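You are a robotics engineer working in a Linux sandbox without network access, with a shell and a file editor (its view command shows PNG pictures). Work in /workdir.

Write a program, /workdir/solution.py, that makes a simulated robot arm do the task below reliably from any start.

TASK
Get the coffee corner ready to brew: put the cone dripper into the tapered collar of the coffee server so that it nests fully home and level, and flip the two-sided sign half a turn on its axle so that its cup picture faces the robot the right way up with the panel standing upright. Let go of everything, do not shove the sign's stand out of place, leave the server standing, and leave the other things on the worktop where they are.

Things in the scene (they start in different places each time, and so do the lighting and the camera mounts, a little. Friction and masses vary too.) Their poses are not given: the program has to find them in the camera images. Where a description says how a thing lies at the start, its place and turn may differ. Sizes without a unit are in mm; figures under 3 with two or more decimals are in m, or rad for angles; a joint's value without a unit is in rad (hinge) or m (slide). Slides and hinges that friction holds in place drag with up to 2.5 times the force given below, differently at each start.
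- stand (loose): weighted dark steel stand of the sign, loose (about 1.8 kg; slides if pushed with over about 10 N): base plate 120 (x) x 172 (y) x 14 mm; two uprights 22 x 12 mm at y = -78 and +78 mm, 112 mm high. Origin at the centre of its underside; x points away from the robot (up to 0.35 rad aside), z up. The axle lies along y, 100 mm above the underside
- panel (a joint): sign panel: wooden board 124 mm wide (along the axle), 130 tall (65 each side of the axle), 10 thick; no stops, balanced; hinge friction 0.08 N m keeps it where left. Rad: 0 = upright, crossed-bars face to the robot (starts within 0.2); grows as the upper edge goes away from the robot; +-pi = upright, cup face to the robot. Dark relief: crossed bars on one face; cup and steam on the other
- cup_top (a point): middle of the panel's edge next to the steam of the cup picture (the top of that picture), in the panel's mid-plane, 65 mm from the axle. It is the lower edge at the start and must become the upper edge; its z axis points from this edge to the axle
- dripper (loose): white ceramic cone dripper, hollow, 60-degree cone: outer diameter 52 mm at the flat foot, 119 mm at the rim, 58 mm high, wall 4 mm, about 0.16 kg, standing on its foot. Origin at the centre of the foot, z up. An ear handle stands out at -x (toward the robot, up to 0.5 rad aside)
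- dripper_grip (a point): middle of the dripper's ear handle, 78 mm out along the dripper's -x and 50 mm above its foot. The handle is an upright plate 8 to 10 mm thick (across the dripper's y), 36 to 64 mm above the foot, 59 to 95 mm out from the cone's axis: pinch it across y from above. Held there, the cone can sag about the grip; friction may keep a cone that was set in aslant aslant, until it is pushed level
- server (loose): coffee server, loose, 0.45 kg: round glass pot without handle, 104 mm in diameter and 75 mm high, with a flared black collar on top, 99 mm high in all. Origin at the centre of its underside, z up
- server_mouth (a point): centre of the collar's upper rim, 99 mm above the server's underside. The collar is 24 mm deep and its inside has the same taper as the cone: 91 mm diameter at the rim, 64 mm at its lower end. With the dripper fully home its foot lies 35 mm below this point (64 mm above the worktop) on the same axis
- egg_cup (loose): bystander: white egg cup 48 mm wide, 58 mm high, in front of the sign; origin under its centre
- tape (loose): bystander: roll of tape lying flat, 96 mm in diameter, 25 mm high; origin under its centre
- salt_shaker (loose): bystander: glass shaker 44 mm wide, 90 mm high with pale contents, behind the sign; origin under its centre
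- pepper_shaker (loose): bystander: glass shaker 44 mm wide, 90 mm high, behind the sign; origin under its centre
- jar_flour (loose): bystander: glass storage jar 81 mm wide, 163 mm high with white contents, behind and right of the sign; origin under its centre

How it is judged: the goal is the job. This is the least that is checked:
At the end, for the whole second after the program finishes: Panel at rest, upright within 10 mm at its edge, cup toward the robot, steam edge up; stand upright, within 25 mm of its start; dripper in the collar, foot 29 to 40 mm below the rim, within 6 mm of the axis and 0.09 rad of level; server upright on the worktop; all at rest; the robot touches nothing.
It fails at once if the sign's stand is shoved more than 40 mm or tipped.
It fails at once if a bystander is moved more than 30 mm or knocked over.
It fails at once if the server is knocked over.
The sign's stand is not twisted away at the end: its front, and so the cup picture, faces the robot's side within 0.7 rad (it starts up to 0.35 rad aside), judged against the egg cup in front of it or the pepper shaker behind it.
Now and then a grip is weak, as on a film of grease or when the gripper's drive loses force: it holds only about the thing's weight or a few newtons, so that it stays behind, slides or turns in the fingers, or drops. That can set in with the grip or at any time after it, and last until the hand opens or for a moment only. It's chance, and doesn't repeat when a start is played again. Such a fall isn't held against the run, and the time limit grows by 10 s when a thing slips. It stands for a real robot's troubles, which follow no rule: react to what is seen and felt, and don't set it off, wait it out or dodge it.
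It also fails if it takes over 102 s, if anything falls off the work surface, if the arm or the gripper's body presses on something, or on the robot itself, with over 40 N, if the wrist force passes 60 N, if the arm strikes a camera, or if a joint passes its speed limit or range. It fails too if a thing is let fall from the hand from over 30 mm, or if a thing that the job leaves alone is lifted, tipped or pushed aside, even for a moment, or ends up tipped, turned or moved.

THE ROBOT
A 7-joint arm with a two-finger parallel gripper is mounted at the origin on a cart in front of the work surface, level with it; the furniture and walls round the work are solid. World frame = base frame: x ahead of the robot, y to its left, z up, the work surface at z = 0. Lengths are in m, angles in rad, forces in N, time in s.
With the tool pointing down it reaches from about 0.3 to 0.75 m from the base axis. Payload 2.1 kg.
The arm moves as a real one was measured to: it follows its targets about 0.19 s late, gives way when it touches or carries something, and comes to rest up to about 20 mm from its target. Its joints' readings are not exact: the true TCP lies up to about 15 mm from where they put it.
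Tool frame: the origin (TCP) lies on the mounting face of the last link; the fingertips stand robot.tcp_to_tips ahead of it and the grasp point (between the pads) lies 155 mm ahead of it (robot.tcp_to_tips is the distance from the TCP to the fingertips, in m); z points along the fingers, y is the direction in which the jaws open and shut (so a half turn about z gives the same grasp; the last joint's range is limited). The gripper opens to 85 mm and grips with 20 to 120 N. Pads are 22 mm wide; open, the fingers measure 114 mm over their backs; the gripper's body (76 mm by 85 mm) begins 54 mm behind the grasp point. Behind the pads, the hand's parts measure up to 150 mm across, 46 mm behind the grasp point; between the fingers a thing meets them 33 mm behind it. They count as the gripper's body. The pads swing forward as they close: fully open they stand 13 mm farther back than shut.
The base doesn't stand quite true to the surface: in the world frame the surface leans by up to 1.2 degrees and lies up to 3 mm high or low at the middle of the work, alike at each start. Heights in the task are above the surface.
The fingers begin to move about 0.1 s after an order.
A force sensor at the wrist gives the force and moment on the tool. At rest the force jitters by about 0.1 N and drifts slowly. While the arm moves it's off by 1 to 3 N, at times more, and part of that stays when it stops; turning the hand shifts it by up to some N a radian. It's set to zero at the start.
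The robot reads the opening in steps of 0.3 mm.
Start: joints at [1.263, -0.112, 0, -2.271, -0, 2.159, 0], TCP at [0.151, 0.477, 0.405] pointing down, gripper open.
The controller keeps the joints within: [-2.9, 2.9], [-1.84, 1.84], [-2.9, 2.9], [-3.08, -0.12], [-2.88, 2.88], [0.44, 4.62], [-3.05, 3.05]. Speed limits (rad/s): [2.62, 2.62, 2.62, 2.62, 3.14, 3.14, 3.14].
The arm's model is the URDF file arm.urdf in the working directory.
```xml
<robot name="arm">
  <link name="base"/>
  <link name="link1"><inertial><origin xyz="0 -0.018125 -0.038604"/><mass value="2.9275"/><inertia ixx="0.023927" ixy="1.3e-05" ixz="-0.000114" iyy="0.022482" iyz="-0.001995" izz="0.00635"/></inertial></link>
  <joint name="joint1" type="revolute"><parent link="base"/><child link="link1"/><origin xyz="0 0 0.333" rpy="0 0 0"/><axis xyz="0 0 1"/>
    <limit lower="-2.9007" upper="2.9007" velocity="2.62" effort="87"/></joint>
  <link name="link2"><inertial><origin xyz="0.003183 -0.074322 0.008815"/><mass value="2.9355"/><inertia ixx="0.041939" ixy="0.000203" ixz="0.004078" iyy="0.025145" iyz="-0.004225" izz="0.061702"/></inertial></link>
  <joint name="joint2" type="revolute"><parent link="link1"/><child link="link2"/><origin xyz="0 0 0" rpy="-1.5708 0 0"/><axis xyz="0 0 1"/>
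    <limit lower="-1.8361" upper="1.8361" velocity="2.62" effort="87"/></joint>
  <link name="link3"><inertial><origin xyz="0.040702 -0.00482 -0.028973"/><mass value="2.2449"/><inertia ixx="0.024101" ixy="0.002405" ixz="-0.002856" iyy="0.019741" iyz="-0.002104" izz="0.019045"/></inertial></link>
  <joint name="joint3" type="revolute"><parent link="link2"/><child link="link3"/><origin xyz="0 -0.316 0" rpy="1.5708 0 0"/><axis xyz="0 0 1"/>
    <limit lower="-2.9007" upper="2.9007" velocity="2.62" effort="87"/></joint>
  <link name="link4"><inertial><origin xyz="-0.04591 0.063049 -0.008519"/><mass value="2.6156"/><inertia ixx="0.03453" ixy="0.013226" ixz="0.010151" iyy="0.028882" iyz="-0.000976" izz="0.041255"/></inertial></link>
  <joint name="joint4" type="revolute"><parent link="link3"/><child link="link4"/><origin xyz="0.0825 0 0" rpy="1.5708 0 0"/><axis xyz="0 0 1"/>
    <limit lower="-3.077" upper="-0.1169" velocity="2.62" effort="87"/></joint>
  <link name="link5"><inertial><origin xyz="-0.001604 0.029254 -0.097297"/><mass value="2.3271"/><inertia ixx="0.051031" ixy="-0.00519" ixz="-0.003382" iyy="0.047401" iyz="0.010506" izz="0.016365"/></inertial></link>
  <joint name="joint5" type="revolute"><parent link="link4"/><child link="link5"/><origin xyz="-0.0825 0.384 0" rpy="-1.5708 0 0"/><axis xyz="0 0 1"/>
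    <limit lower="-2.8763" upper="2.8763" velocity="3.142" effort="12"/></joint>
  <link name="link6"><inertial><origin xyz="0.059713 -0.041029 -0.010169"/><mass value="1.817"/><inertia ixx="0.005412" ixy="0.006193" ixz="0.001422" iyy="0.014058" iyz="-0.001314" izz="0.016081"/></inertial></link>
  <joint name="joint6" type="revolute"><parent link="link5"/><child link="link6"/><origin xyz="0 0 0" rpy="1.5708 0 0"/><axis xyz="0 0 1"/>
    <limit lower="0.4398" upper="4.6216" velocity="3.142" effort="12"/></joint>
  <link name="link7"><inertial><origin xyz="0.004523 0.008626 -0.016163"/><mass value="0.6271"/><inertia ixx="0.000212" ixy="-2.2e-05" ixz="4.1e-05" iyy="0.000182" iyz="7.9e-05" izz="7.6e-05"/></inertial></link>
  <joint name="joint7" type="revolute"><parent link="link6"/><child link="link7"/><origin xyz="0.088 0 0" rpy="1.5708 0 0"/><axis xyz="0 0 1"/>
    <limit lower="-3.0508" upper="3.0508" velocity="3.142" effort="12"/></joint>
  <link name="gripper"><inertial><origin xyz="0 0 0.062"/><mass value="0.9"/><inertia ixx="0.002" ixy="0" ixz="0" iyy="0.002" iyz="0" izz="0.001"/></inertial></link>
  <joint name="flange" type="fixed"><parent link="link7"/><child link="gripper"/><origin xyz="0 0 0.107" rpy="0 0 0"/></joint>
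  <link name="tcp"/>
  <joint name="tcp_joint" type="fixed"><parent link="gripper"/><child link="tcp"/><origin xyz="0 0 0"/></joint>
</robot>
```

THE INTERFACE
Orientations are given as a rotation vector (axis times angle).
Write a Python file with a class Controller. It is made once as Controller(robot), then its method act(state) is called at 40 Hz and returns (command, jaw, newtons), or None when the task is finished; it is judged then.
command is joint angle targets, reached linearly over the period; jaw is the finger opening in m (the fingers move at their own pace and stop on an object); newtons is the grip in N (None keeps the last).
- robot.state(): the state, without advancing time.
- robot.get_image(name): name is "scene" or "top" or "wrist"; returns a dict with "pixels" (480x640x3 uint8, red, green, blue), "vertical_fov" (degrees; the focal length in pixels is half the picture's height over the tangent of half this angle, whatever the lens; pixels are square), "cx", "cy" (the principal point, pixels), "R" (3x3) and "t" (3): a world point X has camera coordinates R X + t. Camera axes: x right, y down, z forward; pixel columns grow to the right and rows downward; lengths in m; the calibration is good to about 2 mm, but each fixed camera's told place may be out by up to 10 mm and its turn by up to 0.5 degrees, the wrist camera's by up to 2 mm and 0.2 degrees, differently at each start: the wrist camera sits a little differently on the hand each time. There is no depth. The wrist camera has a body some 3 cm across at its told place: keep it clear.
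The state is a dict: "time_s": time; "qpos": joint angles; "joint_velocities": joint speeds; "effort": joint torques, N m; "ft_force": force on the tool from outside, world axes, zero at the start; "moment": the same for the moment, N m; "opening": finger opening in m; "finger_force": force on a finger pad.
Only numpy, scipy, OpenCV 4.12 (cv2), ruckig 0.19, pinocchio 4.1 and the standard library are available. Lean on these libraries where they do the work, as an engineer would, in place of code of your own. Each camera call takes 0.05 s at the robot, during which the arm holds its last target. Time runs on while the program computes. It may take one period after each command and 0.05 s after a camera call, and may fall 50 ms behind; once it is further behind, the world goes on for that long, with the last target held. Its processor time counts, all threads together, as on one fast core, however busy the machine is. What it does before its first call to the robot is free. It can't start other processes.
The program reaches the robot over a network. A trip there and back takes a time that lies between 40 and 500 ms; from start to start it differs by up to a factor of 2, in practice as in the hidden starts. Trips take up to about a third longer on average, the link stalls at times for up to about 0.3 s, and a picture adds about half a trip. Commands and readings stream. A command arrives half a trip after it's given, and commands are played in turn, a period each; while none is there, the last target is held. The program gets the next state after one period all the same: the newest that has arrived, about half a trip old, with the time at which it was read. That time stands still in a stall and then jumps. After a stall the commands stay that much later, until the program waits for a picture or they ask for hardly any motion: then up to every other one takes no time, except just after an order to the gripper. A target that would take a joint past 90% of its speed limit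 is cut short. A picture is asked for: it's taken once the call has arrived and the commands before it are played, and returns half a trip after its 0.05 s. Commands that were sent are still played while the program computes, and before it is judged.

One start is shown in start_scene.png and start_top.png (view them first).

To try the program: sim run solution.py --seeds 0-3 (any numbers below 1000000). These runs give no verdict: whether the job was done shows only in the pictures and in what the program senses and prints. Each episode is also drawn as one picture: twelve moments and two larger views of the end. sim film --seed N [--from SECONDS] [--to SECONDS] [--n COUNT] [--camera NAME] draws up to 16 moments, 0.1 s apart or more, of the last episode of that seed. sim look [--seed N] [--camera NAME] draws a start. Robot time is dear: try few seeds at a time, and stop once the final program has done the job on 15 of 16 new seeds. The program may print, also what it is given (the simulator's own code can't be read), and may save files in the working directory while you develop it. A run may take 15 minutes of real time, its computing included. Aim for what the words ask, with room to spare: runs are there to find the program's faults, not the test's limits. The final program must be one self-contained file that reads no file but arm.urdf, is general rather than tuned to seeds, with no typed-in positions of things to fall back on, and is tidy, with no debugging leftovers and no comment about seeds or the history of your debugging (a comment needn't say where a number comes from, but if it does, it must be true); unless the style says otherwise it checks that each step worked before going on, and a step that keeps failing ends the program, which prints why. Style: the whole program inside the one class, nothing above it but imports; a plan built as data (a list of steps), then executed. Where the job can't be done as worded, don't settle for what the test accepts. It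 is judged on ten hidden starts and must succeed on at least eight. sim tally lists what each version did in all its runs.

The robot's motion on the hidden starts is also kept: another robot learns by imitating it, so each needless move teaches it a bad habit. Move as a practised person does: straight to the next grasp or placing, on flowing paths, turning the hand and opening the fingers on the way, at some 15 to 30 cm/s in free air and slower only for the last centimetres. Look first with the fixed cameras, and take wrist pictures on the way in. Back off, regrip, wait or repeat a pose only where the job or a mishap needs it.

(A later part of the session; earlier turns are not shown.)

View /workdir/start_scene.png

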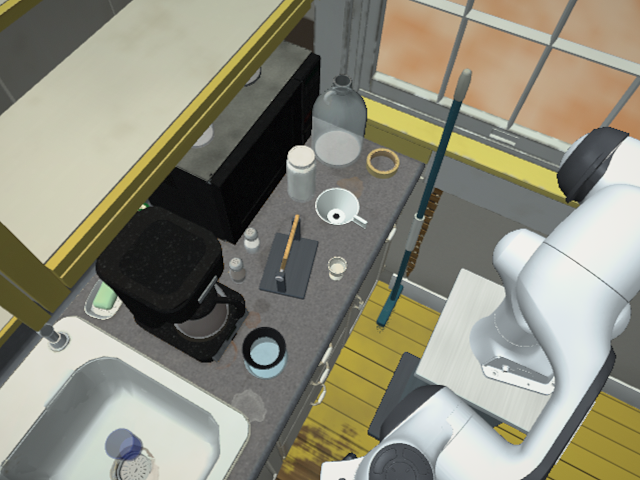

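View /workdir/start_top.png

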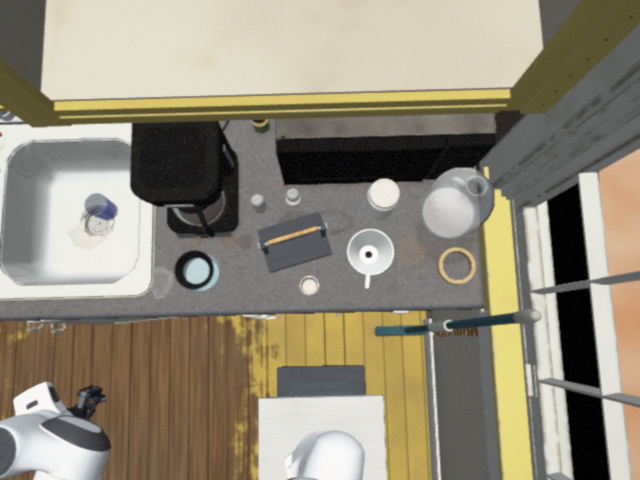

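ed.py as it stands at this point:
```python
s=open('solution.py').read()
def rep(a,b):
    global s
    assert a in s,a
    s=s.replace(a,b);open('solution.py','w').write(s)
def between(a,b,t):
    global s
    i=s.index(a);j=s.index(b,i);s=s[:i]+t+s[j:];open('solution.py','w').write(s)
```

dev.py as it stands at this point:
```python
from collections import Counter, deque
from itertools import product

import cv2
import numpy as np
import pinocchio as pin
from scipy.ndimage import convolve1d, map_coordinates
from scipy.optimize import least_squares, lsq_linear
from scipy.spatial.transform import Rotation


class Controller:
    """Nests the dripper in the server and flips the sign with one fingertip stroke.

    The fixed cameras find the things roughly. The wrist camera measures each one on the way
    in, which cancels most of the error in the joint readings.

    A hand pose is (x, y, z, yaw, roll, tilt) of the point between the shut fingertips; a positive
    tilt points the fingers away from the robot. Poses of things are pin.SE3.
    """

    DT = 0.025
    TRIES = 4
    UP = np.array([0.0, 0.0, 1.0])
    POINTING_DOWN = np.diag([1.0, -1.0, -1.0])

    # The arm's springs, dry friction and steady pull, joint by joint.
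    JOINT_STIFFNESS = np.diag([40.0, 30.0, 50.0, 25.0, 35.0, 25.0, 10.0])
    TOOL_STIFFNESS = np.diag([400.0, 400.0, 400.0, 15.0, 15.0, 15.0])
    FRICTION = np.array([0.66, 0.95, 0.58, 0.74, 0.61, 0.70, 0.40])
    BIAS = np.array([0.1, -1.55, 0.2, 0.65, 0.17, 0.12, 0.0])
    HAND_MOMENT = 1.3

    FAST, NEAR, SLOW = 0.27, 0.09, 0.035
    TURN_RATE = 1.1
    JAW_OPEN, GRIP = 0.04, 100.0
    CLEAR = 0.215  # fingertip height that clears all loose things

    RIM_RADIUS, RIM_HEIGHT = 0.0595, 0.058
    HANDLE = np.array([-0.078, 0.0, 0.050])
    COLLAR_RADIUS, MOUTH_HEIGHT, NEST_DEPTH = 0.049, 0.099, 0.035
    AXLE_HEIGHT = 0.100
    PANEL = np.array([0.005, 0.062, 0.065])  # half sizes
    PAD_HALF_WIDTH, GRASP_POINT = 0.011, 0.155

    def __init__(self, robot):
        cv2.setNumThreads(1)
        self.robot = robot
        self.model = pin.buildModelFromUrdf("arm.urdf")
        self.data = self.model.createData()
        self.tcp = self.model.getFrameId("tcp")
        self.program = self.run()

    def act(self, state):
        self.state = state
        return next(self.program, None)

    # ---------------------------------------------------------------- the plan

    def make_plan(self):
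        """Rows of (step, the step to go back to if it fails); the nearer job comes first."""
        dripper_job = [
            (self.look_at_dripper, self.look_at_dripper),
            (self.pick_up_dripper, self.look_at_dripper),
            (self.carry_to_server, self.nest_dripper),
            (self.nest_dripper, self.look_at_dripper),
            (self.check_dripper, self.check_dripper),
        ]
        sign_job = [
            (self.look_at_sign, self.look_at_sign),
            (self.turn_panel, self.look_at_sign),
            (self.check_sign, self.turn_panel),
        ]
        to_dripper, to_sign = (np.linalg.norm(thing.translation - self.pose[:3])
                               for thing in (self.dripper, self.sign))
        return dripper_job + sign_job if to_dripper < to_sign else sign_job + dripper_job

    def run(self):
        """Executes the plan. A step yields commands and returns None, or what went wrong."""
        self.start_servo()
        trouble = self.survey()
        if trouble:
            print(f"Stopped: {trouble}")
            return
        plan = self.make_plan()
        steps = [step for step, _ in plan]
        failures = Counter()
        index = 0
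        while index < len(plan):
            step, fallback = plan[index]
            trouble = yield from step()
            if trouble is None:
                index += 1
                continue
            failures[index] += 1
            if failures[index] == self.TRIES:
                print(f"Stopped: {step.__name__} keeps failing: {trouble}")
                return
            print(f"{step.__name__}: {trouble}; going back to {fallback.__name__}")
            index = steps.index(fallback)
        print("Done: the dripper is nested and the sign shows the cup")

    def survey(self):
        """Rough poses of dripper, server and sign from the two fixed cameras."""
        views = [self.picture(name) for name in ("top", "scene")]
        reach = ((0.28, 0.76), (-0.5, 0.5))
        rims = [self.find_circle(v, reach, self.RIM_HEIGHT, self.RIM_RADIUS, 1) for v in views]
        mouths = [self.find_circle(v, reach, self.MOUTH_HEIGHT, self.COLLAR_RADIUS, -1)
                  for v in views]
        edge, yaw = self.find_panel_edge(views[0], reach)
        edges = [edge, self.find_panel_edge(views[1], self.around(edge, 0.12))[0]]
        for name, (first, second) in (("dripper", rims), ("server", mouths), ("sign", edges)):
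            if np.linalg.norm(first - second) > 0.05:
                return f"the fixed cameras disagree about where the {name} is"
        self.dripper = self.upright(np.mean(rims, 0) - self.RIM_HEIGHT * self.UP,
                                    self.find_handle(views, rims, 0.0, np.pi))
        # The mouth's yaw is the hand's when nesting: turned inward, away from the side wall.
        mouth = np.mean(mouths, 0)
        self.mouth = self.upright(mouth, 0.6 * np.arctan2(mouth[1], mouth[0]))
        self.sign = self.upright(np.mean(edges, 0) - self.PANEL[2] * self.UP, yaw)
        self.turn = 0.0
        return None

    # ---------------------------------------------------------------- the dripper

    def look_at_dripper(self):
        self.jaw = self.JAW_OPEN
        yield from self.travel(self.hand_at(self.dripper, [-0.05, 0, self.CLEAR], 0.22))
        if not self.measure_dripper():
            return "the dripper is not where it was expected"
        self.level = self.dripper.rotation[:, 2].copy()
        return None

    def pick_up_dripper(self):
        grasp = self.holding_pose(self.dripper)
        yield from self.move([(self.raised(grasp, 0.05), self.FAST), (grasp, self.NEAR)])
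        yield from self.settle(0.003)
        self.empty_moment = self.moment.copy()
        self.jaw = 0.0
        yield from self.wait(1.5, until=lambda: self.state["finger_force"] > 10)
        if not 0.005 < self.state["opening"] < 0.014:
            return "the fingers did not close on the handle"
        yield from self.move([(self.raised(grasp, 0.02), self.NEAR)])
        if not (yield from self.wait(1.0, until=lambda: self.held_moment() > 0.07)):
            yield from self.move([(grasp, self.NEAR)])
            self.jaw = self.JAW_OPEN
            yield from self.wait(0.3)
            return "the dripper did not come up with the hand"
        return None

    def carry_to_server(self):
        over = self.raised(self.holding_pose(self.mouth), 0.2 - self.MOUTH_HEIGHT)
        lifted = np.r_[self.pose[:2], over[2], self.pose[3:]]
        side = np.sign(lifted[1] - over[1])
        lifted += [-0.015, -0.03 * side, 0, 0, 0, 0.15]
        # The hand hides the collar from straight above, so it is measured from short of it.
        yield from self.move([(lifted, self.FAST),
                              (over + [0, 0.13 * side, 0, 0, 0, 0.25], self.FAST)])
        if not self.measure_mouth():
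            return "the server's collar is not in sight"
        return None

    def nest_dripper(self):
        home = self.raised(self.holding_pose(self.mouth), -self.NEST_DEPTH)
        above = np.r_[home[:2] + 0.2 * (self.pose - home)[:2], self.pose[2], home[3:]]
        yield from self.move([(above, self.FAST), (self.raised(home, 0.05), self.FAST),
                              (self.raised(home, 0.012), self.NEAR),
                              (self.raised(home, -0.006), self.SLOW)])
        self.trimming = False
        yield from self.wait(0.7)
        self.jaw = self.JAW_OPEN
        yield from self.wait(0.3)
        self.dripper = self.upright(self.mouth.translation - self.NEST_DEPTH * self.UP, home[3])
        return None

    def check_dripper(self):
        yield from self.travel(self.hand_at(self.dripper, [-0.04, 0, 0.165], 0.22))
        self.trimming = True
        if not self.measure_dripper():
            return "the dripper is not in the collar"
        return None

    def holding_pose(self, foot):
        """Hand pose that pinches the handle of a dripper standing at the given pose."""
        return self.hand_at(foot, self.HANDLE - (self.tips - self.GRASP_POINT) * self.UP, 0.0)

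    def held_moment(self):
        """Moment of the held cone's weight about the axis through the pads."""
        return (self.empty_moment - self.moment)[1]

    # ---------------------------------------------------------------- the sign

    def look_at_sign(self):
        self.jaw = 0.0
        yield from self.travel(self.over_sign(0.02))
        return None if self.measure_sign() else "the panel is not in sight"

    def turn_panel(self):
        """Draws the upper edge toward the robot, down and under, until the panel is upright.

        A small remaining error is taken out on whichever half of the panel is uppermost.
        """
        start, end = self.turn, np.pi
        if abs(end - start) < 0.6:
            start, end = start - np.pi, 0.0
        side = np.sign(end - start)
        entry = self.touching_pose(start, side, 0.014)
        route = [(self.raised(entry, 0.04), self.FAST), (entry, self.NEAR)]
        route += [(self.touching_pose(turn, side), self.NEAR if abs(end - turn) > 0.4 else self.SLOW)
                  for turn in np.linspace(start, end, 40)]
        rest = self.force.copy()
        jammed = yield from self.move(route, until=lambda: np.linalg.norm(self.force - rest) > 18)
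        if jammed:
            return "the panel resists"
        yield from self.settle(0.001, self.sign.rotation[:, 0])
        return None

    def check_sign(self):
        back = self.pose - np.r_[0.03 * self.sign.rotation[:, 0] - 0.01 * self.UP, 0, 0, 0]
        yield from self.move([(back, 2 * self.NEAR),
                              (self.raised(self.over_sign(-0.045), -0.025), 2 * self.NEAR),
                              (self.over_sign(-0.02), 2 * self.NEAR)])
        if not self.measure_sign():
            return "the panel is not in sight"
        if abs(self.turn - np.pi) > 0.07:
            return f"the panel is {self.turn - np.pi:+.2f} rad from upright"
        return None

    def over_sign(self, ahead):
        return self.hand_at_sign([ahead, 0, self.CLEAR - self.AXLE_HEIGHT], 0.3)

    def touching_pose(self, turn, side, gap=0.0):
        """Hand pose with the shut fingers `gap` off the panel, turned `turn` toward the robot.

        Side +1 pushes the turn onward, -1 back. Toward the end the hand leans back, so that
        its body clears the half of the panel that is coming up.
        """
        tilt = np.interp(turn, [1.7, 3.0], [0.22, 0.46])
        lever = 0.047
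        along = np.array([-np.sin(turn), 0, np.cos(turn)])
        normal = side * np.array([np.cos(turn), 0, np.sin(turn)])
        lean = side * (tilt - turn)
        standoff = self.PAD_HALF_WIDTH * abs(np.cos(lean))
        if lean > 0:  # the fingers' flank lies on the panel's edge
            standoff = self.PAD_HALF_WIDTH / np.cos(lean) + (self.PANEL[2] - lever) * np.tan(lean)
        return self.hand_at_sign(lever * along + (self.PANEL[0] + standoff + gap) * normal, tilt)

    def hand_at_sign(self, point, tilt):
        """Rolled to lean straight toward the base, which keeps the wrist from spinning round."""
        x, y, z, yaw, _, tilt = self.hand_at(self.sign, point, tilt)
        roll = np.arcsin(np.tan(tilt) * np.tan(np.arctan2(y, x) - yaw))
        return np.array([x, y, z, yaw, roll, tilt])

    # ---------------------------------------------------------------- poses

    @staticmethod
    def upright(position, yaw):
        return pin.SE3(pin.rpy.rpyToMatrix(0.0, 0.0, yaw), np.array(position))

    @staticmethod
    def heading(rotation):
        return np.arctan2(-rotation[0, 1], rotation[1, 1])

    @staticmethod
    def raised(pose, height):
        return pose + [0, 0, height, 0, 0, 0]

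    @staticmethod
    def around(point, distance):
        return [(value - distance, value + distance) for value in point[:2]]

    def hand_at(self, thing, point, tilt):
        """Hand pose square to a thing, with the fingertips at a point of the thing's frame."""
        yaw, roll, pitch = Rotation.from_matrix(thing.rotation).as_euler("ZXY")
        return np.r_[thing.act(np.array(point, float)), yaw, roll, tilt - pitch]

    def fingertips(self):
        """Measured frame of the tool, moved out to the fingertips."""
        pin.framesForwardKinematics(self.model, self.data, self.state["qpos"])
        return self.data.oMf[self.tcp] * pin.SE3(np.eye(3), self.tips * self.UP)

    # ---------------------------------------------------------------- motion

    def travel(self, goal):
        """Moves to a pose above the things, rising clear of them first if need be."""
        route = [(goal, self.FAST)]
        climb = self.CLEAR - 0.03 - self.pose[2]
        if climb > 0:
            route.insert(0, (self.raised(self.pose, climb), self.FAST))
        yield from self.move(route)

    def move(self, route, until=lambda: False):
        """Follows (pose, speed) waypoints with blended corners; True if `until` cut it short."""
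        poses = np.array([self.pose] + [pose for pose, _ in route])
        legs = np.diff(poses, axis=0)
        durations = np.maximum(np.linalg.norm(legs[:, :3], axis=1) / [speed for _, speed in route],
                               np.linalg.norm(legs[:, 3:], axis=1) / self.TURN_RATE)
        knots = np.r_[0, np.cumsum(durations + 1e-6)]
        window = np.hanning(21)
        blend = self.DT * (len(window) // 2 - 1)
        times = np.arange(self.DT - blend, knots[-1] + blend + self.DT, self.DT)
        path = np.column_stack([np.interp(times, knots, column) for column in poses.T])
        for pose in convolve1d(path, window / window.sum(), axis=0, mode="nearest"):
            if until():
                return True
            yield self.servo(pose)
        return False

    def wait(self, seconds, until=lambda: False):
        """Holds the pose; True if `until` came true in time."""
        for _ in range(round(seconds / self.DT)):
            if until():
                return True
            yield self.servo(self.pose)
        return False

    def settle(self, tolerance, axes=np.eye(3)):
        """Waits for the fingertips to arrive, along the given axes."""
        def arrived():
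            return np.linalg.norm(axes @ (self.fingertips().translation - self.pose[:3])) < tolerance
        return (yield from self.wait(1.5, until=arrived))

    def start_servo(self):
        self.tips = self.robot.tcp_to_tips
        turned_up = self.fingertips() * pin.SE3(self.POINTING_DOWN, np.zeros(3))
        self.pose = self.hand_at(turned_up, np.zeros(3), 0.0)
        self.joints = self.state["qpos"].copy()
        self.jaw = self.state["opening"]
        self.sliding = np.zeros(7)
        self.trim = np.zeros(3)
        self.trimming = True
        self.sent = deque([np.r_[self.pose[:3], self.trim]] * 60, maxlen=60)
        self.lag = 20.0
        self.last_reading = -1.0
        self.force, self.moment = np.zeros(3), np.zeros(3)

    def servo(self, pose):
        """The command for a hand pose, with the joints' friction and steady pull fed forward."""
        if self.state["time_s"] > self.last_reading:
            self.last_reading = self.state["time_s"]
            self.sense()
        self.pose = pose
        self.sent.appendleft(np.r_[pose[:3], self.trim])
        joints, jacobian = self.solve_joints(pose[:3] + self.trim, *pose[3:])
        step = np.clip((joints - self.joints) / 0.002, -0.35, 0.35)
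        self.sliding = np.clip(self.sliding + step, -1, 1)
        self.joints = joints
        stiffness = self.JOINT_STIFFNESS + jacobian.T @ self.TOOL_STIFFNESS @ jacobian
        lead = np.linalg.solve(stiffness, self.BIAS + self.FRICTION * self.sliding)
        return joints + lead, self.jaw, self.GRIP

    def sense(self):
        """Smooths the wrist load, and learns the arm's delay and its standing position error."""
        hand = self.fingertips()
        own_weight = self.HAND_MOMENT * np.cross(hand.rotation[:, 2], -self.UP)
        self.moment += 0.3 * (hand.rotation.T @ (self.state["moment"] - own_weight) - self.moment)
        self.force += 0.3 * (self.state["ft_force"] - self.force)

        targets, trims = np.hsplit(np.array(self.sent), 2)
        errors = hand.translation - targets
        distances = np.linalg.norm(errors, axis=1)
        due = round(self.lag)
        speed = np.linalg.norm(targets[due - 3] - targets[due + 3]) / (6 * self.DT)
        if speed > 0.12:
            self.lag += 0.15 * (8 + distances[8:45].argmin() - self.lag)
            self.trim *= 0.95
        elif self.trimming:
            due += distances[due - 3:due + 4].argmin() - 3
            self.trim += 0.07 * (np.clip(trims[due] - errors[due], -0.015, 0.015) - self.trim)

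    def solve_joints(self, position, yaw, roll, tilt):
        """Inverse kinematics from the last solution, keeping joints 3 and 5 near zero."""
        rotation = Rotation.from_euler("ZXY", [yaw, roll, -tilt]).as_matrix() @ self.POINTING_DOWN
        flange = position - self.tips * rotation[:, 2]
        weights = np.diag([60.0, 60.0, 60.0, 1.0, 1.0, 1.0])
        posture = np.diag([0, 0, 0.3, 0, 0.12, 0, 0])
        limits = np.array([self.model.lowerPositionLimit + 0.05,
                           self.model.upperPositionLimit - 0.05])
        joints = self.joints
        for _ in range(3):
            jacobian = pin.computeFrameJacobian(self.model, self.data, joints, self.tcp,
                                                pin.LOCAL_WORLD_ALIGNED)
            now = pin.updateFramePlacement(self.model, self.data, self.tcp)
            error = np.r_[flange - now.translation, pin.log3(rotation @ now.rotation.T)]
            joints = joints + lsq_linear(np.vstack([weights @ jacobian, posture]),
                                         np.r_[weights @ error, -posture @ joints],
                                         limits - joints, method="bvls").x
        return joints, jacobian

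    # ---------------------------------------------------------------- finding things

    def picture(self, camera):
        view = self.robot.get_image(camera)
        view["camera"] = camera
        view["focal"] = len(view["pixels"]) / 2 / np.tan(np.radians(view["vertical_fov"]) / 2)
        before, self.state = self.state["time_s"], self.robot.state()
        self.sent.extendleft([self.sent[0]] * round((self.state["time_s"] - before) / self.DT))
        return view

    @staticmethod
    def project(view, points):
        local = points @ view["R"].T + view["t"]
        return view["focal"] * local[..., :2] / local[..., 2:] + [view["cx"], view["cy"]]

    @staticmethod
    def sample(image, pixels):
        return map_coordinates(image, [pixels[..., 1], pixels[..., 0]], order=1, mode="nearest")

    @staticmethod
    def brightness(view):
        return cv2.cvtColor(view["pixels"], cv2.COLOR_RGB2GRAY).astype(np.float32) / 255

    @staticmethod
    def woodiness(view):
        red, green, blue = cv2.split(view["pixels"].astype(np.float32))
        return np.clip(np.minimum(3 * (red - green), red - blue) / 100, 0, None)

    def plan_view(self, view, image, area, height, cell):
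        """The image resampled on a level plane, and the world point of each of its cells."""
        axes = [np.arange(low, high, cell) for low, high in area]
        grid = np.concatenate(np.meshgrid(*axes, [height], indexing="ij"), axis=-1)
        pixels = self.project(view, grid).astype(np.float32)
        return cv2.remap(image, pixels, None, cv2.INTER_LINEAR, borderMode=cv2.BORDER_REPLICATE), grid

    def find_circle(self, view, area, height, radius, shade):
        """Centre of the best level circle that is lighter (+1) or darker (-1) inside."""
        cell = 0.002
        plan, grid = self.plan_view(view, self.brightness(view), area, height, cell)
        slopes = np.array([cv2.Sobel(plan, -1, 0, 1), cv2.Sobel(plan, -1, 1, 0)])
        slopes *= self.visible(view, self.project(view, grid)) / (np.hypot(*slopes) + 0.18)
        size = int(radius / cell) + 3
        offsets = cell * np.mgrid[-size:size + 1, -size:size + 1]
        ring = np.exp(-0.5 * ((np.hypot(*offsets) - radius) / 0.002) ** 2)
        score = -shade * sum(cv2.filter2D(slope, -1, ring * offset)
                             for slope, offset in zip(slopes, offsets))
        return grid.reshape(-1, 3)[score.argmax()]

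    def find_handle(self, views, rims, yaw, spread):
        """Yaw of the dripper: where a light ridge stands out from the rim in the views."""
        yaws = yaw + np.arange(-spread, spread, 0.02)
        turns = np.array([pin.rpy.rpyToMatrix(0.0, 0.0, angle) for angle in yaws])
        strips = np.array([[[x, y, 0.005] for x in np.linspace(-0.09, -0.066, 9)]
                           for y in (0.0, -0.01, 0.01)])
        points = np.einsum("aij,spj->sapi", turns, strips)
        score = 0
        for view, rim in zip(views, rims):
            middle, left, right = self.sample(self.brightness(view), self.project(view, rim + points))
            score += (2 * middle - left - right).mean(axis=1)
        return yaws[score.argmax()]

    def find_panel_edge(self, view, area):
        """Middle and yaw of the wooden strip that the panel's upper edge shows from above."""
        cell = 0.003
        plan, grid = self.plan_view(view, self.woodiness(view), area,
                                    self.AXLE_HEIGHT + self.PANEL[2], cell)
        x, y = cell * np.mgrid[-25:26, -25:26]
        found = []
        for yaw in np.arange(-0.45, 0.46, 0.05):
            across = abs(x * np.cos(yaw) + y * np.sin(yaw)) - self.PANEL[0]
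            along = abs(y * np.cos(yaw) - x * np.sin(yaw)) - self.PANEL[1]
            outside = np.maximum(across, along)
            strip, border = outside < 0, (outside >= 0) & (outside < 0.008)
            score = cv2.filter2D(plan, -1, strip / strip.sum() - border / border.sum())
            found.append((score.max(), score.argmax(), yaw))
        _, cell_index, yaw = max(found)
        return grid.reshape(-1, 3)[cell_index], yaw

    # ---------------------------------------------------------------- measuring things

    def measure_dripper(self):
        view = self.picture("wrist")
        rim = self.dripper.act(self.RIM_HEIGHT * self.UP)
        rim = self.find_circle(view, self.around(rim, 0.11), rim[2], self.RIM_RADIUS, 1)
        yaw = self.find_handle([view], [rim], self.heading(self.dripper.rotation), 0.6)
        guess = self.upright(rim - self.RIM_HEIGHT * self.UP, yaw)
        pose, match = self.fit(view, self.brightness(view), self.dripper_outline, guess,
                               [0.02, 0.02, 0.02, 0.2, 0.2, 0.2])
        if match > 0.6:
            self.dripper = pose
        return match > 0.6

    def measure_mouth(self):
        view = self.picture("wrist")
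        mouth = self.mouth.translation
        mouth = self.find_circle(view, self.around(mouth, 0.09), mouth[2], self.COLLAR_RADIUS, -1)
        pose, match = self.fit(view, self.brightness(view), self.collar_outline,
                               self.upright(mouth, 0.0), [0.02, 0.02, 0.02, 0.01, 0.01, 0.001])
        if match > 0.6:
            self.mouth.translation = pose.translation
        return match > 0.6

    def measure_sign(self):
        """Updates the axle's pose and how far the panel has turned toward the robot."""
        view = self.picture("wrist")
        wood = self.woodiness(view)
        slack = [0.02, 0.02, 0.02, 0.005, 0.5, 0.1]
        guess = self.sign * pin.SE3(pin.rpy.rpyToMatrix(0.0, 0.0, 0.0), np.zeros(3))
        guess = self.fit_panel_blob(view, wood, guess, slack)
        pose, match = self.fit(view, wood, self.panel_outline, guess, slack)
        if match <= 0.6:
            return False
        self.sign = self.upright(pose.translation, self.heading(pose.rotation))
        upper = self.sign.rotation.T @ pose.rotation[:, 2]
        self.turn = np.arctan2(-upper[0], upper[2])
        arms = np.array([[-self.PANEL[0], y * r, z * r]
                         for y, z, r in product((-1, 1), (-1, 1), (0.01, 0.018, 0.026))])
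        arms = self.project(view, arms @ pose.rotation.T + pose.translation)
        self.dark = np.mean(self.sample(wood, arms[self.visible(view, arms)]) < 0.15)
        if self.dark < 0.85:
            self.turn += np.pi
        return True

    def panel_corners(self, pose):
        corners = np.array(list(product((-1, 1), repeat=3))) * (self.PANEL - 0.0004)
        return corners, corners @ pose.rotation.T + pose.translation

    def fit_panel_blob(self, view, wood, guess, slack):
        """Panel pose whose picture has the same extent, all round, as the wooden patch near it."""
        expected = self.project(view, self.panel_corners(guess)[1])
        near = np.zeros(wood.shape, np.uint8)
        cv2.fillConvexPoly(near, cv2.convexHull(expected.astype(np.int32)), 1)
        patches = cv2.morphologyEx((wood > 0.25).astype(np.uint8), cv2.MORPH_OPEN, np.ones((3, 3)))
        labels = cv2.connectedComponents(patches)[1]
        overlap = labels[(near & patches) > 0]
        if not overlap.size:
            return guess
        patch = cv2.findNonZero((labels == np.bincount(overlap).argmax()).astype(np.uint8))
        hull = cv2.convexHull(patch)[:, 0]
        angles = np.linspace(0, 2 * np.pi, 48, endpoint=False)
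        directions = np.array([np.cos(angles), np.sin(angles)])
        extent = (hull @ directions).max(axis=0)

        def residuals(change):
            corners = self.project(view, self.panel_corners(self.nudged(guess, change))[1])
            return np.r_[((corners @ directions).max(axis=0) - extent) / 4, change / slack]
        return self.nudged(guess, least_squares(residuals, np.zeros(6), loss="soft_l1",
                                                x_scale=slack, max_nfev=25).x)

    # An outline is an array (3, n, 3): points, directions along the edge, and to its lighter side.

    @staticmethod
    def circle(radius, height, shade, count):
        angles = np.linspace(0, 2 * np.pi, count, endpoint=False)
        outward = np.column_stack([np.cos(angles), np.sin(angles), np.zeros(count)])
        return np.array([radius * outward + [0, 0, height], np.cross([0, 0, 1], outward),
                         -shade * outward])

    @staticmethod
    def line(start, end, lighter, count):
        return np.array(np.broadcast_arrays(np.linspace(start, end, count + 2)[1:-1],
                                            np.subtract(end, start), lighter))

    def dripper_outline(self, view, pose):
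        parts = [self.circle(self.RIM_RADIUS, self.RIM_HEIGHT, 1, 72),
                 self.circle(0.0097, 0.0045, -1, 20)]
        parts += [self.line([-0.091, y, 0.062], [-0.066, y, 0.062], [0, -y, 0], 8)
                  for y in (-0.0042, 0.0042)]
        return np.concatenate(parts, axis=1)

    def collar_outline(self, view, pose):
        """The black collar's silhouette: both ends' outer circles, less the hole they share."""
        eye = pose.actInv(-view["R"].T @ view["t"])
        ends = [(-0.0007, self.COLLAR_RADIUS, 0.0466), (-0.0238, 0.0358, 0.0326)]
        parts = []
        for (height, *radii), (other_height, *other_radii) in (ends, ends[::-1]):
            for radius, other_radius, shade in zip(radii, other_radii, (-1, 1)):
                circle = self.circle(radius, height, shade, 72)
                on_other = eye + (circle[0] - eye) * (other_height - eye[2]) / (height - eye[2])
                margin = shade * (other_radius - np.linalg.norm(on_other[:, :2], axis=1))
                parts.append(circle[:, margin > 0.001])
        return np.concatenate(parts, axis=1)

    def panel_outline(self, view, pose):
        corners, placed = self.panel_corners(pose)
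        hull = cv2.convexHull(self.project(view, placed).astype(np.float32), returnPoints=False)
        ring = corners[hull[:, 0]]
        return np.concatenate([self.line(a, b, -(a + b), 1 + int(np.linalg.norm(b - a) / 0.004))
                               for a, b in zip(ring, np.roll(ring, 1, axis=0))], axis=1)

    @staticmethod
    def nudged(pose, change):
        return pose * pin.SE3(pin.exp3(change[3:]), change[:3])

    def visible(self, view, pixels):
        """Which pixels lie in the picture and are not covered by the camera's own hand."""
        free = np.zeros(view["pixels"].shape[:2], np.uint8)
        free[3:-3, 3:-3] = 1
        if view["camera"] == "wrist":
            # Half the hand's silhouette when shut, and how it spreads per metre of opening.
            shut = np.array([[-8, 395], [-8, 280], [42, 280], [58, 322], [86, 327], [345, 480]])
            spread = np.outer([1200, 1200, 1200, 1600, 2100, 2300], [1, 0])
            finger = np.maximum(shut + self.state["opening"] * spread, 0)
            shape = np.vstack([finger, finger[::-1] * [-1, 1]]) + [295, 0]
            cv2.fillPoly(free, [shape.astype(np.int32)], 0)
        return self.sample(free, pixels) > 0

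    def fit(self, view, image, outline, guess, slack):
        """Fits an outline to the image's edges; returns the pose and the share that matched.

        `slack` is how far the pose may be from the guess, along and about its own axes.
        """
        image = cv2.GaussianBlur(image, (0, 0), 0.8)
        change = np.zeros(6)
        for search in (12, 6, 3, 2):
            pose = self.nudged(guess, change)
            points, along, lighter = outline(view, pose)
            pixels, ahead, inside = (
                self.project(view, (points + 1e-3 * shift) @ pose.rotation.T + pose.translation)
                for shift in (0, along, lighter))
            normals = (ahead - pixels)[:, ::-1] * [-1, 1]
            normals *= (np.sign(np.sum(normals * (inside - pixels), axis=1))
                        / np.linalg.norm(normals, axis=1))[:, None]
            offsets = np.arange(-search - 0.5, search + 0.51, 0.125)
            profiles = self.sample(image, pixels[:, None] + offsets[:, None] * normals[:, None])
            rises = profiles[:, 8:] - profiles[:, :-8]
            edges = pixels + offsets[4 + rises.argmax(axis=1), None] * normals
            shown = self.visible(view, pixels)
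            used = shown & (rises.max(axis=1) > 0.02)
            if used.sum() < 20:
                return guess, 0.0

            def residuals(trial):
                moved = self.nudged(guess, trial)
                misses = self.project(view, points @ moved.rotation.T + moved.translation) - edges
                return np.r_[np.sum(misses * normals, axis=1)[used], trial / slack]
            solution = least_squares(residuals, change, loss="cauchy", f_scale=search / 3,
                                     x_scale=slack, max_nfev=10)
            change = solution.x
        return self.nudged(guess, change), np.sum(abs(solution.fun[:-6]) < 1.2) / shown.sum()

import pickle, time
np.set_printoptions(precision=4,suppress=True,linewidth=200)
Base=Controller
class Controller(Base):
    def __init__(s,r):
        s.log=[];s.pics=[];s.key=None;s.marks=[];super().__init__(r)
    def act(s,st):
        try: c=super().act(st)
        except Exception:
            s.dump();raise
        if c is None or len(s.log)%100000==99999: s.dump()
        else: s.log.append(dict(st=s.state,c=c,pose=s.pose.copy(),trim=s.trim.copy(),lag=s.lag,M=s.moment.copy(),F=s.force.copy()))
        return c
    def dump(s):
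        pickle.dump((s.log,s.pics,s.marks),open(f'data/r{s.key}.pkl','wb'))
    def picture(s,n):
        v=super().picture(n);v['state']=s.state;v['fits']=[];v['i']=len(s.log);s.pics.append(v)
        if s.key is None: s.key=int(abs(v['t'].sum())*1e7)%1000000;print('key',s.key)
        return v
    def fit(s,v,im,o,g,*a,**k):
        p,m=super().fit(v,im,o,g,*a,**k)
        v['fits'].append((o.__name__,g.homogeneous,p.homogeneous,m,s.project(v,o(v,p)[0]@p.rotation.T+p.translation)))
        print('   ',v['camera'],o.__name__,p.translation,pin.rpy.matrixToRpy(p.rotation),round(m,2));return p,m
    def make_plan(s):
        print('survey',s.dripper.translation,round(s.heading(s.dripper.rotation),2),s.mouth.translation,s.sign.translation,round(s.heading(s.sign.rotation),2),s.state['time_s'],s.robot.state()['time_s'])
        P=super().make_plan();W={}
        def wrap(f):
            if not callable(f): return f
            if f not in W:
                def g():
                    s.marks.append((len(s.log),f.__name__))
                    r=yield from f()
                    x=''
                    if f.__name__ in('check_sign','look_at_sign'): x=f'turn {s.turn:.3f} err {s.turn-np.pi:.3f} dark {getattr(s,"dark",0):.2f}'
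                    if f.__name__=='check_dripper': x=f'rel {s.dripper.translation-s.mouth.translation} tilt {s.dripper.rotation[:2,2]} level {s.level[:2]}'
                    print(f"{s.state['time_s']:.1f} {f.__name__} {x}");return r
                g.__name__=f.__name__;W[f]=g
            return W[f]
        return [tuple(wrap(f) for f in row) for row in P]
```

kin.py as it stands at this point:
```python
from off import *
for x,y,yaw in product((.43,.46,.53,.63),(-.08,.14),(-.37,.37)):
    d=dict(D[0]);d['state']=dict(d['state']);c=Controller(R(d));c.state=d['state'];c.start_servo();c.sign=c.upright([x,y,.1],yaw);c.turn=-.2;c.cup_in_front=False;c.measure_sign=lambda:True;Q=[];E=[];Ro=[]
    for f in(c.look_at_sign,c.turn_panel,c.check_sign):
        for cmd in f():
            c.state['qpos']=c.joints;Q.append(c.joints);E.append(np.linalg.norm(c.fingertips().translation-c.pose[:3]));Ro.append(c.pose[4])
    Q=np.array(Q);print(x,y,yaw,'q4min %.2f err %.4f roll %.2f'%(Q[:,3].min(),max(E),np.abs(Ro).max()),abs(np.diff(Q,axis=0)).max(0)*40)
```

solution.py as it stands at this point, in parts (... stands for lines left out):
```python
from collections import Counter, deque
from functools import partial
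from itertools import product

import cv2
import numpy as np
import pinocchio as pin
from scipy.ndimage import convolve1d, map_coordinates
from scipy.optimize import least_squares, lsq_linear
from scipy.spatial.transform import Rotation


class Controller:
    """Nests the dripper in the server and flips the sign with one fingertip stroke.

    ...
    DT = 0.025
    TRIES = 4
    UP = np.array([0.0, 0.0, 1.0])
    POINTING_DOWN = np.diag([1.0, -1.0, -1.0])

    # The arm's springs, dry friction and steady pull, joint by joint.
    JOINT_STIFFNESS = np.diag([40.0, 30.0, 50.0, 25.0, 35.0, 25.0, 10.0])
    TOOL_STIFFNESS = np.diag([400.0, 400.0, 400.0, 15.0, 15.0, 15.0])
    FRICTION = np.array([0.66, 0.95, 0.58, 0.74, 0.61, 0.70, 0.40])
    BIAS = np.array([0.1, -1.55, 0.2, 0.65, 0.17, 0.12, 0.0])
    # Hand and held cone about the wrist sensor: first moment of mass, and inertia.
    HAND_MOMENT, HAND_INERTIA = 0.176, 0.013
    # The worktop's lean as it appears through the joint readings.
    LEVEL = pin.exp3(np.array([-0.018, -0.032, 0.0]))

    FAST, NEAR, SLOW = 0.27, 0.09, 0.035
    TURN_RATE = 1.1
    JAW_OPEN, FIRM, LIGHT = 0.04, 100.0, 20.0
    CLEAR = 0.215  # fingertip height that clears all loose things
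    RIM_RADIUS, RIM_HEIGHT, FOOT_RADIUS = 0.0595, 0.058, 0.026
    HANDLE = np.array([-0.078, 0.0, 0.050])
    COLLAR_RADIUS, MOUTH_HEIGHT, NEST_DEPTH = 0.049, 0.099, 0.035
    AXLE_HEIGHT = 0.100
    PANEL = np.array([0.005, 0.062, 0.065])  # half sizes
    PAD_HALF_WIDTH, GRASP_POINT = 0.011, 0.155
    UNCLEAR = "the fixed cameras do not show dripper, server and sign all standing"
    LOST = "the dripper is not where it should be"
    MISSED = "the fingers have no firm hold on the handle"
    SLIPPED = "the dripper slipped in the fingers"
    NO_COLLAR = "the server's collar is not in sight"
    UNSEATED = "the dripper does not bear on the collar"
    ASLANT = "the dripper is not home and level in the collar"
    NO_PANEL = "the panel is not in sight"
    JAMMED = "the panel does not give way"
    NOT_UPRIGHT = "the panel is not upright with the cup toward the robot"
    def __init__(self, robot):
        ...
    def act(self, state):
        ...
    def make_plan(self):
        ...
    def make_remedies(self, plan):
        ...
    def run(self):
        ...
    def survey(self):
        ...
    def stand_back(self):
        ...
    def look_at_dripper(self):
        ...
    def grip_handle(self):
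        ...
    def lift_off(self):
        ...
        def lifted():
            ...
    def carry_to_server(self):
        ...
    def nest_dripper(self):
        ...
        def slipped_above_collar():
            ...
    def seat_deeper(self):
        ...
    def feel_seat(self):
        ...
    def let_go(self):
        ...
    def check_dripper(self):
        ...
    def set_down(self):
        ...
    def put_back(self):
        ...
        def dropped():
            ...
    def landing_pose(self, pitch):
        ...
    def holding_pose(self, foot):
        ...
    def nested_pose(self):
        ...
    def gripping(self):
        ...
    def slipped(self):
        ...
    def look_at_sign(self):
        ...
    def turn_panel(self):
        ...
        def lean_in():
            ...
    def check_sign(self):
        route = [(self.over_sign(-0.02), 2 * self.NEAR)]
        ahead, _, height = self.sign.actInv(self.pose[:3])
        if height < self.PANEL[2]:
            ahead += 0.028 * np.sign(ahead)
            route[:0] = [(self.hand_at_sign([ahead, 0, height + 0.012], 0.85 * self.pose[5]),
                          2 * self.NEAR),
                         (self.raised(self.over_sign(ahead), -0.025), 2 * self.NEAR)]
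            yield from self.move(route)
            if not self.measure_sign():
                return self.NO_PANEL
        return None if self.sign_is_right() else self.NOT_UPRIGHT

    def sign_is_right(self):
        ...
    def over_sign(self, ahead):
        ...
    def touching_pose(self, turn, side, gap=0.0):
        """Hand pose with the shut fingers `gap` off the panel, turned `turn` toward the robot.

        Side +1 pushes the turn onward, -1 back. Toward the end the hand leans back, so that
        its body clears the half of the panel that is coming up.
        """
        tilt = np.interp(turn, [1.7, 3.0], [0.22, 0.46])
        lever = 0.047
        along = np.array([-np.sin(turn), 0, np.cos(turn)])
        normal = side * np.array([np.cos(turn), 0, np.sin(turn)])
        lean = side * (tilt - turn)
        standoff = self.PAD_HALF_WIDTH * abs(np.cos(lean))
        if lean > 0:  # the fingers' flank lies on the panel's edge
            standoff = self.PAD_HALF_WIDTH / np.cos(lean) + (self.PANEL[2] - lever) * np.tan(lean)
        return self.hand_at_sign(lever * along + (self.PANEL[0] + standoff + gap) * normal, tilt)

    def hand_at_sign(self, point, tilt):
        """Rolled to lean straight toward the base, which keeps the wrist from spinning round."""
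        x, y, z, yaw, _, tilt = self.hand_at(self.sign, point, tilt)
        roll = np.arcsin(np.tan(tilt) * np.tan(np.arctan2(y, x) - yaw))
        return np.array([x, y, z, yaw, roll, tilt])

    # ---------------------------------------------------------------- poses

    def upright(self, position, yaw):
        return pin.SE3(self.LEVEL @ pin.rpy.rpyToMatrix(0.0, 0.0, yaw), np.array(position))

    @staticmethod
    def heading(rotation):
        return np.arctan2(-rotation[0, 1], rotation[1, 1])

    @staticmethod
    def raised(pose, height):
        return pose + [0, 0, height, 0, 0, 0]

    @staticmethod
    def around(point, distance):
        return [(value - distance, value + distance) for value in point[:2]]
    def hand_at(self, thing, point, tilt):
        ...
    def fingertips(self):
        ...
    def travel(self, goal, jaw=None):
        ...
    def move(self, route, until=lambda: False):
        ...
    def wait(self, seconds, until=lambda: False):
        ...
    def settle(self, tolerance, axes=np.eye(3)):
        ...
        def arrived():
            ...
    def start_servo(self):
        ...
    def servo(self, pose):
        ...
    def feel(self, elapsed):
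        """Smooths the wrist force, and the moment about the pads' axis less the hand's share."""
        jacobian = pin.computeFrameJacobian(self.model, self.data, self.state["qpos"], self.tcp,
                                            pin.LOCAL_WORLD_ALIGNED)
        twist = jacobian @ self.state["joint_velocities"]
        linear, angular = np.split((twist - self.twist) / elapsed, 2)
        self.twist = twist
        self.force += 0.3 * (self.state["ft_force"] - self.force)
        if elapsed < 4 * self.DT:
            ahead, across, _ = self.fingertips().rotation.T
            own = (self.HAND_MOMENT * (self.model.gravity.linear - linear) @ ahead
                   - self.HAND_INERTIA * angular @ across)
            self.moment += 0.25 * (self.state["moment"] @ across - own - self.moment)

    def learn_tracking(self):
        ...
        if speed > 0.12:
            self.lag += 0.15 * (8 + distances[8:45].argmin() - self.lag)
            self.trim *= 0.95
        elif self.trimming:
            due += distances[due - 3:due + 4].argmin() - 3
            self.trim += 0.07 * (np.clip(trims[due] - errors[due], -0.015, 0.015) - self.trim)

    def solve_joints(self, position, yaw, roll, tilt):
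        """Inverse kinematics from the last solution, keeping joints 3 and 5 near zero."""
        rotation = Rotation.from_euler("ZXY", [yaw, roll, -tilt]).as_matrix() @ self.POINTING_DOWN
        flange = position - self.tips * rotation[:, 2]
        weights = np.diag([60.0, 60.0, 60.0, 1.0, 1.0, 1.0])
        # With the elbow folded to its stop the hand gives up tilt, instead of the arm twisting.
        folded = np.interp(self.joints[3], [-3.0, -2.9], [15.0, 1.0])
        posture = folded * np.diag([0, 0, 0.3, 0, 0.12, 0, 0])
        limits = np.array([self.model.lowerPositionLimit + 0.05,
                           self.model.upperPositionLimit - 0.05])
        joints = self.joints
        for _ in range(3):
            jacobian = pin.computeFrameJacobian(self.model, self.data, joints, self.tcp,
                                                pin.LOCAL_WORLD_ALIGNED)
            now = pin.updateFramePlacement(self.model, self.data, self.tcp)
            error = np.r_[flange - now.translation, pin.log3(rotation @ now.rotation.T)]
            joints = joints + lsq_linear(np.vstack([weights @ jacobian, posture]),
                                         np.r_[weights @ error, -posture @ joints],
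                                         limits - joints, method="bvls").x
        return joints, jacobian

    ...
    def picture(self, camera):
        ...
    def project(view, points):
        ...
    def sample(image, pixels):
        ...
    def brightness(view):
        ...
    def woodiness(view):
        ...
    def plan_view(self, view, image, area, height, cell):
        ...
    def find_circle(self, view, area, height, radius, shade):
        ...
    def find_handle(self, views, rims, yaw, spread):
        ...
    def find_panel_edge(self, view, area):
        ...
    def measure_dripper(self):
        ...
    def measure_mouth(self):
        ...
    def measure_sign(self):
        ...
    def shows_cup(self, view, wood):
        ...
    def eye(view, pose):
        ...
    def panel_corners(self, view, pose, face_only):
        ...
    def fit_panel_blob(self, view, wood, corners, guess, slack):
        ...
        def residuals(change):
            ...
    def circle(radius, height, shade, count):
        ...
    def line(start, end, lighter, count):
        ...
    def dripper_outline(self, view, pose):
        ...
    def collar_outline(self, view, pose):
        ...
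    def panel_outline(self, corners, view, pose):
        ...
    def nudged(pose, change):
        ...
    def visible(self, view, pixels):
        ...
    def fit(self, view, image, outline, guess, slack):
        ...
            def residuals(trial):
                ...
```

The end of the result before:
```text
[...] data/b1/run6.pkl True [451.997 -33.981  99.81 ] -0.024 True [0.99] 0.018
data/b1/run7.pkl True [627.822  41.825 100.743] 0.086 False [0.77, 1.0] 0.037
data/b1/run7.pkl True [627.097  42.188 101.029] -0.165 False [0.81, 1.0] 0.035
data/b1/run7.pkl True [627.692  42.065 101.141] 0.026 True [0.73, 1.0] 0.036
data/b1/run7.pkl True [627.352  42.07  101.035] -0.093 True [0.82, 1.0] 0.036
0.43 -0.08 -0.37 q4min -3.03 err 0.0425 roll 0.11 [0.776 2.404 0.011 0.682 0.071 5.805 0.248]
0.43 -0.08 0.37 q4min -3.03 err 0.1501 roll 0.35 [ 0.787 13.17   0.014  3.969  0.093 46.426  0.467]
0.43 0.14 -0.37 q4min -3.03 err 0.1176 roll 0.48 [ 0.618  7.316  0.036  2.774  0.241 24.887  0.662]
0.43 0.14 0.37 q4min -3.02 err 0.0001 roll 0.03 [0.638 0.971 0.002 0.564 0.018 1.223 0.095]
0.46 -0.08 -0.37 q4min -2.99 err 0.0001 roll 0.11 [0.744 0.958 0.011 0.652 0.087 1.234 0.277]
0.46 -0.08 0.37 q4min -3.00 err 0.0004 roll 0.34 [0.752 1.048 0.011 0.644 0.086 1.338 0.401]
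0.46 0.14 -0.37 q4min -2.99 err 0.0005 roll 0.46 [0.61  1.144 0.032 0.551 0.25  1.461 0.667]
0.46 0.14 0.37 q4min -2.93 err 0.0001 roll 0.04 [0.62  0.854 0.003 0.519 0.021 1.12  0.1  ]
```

```bash
cd /workdir; python3 - <<'E'
from ed import *
between("        # With the elbow folded","        return joints, jacobian",'''        posture = np.diag([0, 0, 0.3, 0, 0.12, 0, 0])
        joints = self.joints
        for _ in range(3):
            jacobian = self.jacobian(joints)
            now = self.data.oMf[self.tcp]
            error = np.r_[flange - now.translation, pin.log3(rotation @ now.rotation.T)]
            step = np.linalg.lstsq(np.vstack([weights @ jacobian, posture]),
                                   np.r_[weights @ error, -posture @ joints], rcond=None)[0]
            joints = np.clip(joints + step, self.model.lowerPositionLimit + 0.05,
                             self.model.upperPositionLimit - 0.05)
''')
rep(", lsq_linear","")
rep('''        jacobian = pin.computeFrameJacobian(self.model, self.data, self.state["qpos"], self.tcp,
                                            pin.LOCAL_WORLD_ALIGNED)
        twist = jacobian @''','''        twist = self.jacobian(self.state["qpos"]) @''')
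rep("    def solve_joints",'''    def jacobian(self, joints):
        """The tool's Jacobian in world axes; leaves the tool's frame in self.data."""
        pin.framesForwardKinematics(self.model, self.data, joints)
        return pin.computeFrameJacobian(self.model, self.data, joints, self.tcp,
                                        pin.LOCAL_WORLD_ALIGNED)

    def solve_joints''')
between("    def hand_at_sign","    # ------",'''    def hand_at_sign(self, point, tilt):
        """Hand pose at a point of the sign's frame, leaning straight toward the base.

        Leaning any other way would spin the wrist round where it is stretched straight. Near
        the base the lean is cut back, so that the elbow does not fold to its stop.
        """
        x, y, z, yaw, _, tilt = self.hand_at(self.sign, point, tilt)
        aside = np.arctan2(y, x) - yaw
        leans = np.linspace(np.arcsin(np.sin(tilt) / np.cos(aside)), 0, 200)
        length, offset = self.tips + self.WRIST[0], self.WRIST[1]
        span = np.hypot(np.hypot(x, y) - length * np.sin(leans) - offset * np.cos(leans),
                        z + length * np.cos(leans) - offset * np.sin(leans) - self.SHOULDER_HEIGHT)
        lean = leans[np.minimum(span, self.LEAST_SPAN).argmax()]
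        return np.array([x, y, z, yaw, np.arctan(np.tan(lean) * np.sin(aside)),
                         np.arcsin(np.sin(lean) * np.cos(aside))])

''')
rep("    # Hand and held cone",'''    WRIST = (0.107, 0.088)  # the wrist's centre lies this far behind and beside the flange
    SHOULDER_HEIGHT, LEAST_SPAN = 0.333, 0.221  # the span is from shoulder to wrist
    # Hand and held cone''')
between("        route = [(self.over_sign(-0.02)","            if not self.measure_sign",'''        ahead, _, height = self.sign.actInv(self.pose[:3])
        if height < self.PANEL[2]:
            ahead += 0.025 * np.sign(ahead)
            way_out = [self.hand_at_sign([ahead, 0, z], tilt) for z, tilt in
                       np.linspace([height + 0.012, 0.8 * self.pose[5]], [0.09, 0.24], 6)]
            way_out.append(self.over_sign(-0.015))
            yield from self.move([(pose, 2 * self.NEAR) for pose in way_out])
''')
rep("np.interp(turn, [1.7, 3.0], [0.22, 0.46])","np.interp(turn, [1.7, 3.1], [0.2, 0.45])")
E
sed -i "s/Ro.append(c.pose\[4\])/Ro.append(c.pose[5])/" kin.py; python3 kin.py
```

```text
0.43 -0.08 -0.37 q4min -3.01 err 0.0001 roll 0.49 [0.776 0.984 0.011 0.682 0.071 1.415 0.248]
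0.43 -0.08 0.37 q4min -3.02 err 0.0002 roll 0.47 [0.787 1.091 0.014 0.674 0.092 1.769 0.435]
0.43 0.14 -0.37 q4min -3.01 err 0.0004 roll 0.49 [0.618 1.248 0.036 0.601 0.241 1.813 0.662]
0.43 0.14 0.37 q4min -2.99 err 0.0000 roll 0.47 [0.638 0.928 0.002 0.564 0.018 1.162 0.095]
0.46 -0.08 -0.37 q4min -2.96 err 0.0001 roll 0.49 [0.744 0.91  0.011 0.652 0.087 1.161 0.277]
0.46 -0.08 0.37 q4min -2.97 err 0.0002 roll 0.47 [0.752 0.99  0.011 0.644 0.086 1.258 0.401]
0.46 0.14 -0.37 q4min -2.96 err 0.0004 roll 0.49 [0.61  1.057 0.032 0.551 0.25  1.358 0.667]
0.46 0.14 0.37 q4min -2.90 err 0.0000 roll 0.47 [0.62  0.819 0.002 0.519 0.017 1.063 0.1  ]
0.53 -0.08 -0.37 q4min -2.75 err 0.0002 roll 0.49 [0.69  0.697 0.011 0.583 0.118 0.973 0.353]
0.53 -0.08 0.37 q4min -2.76 err 0.0002 roll 0.47 [0.691 0.739 0.008 0.576 0.075 1.077 0.348]
0.53 0.14 -0.37 q4min -2.75 err 0.0005 roll 0.49 [0.599 0.777 0.02  0.506 0.262 1.163 0.671]
0.53 0.14 0.37 q4min -2.69 err 0.0000 roll 0.47 [0.59  0.645 0.001 0.521 0.019 0.908 0.121]
0.63 -0.08 -0.37 q4min -2.62 err 0.0003 roll 0.49 [0.642 0.557 0.008 0.61  0.138 0.859 0.409]
0.63 -0.08 0.37 q4min -2.62 err 0.0001 roll 0.47 [0.635 0.544 0.005 0.6   0.062 0.959 0.312]
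0.63 0.14 -0.37 q4min -2.46 err 0.0005 roll 0.49 [0.588 0.563 0.011 0.596 0.245 1.019 0.642]
0.63 0.14 0.37 q4min -2.44 err 0.0000 roll 0.47 [0.565 0.564 0.001 0.632 0.031 0.834 0.157]
```

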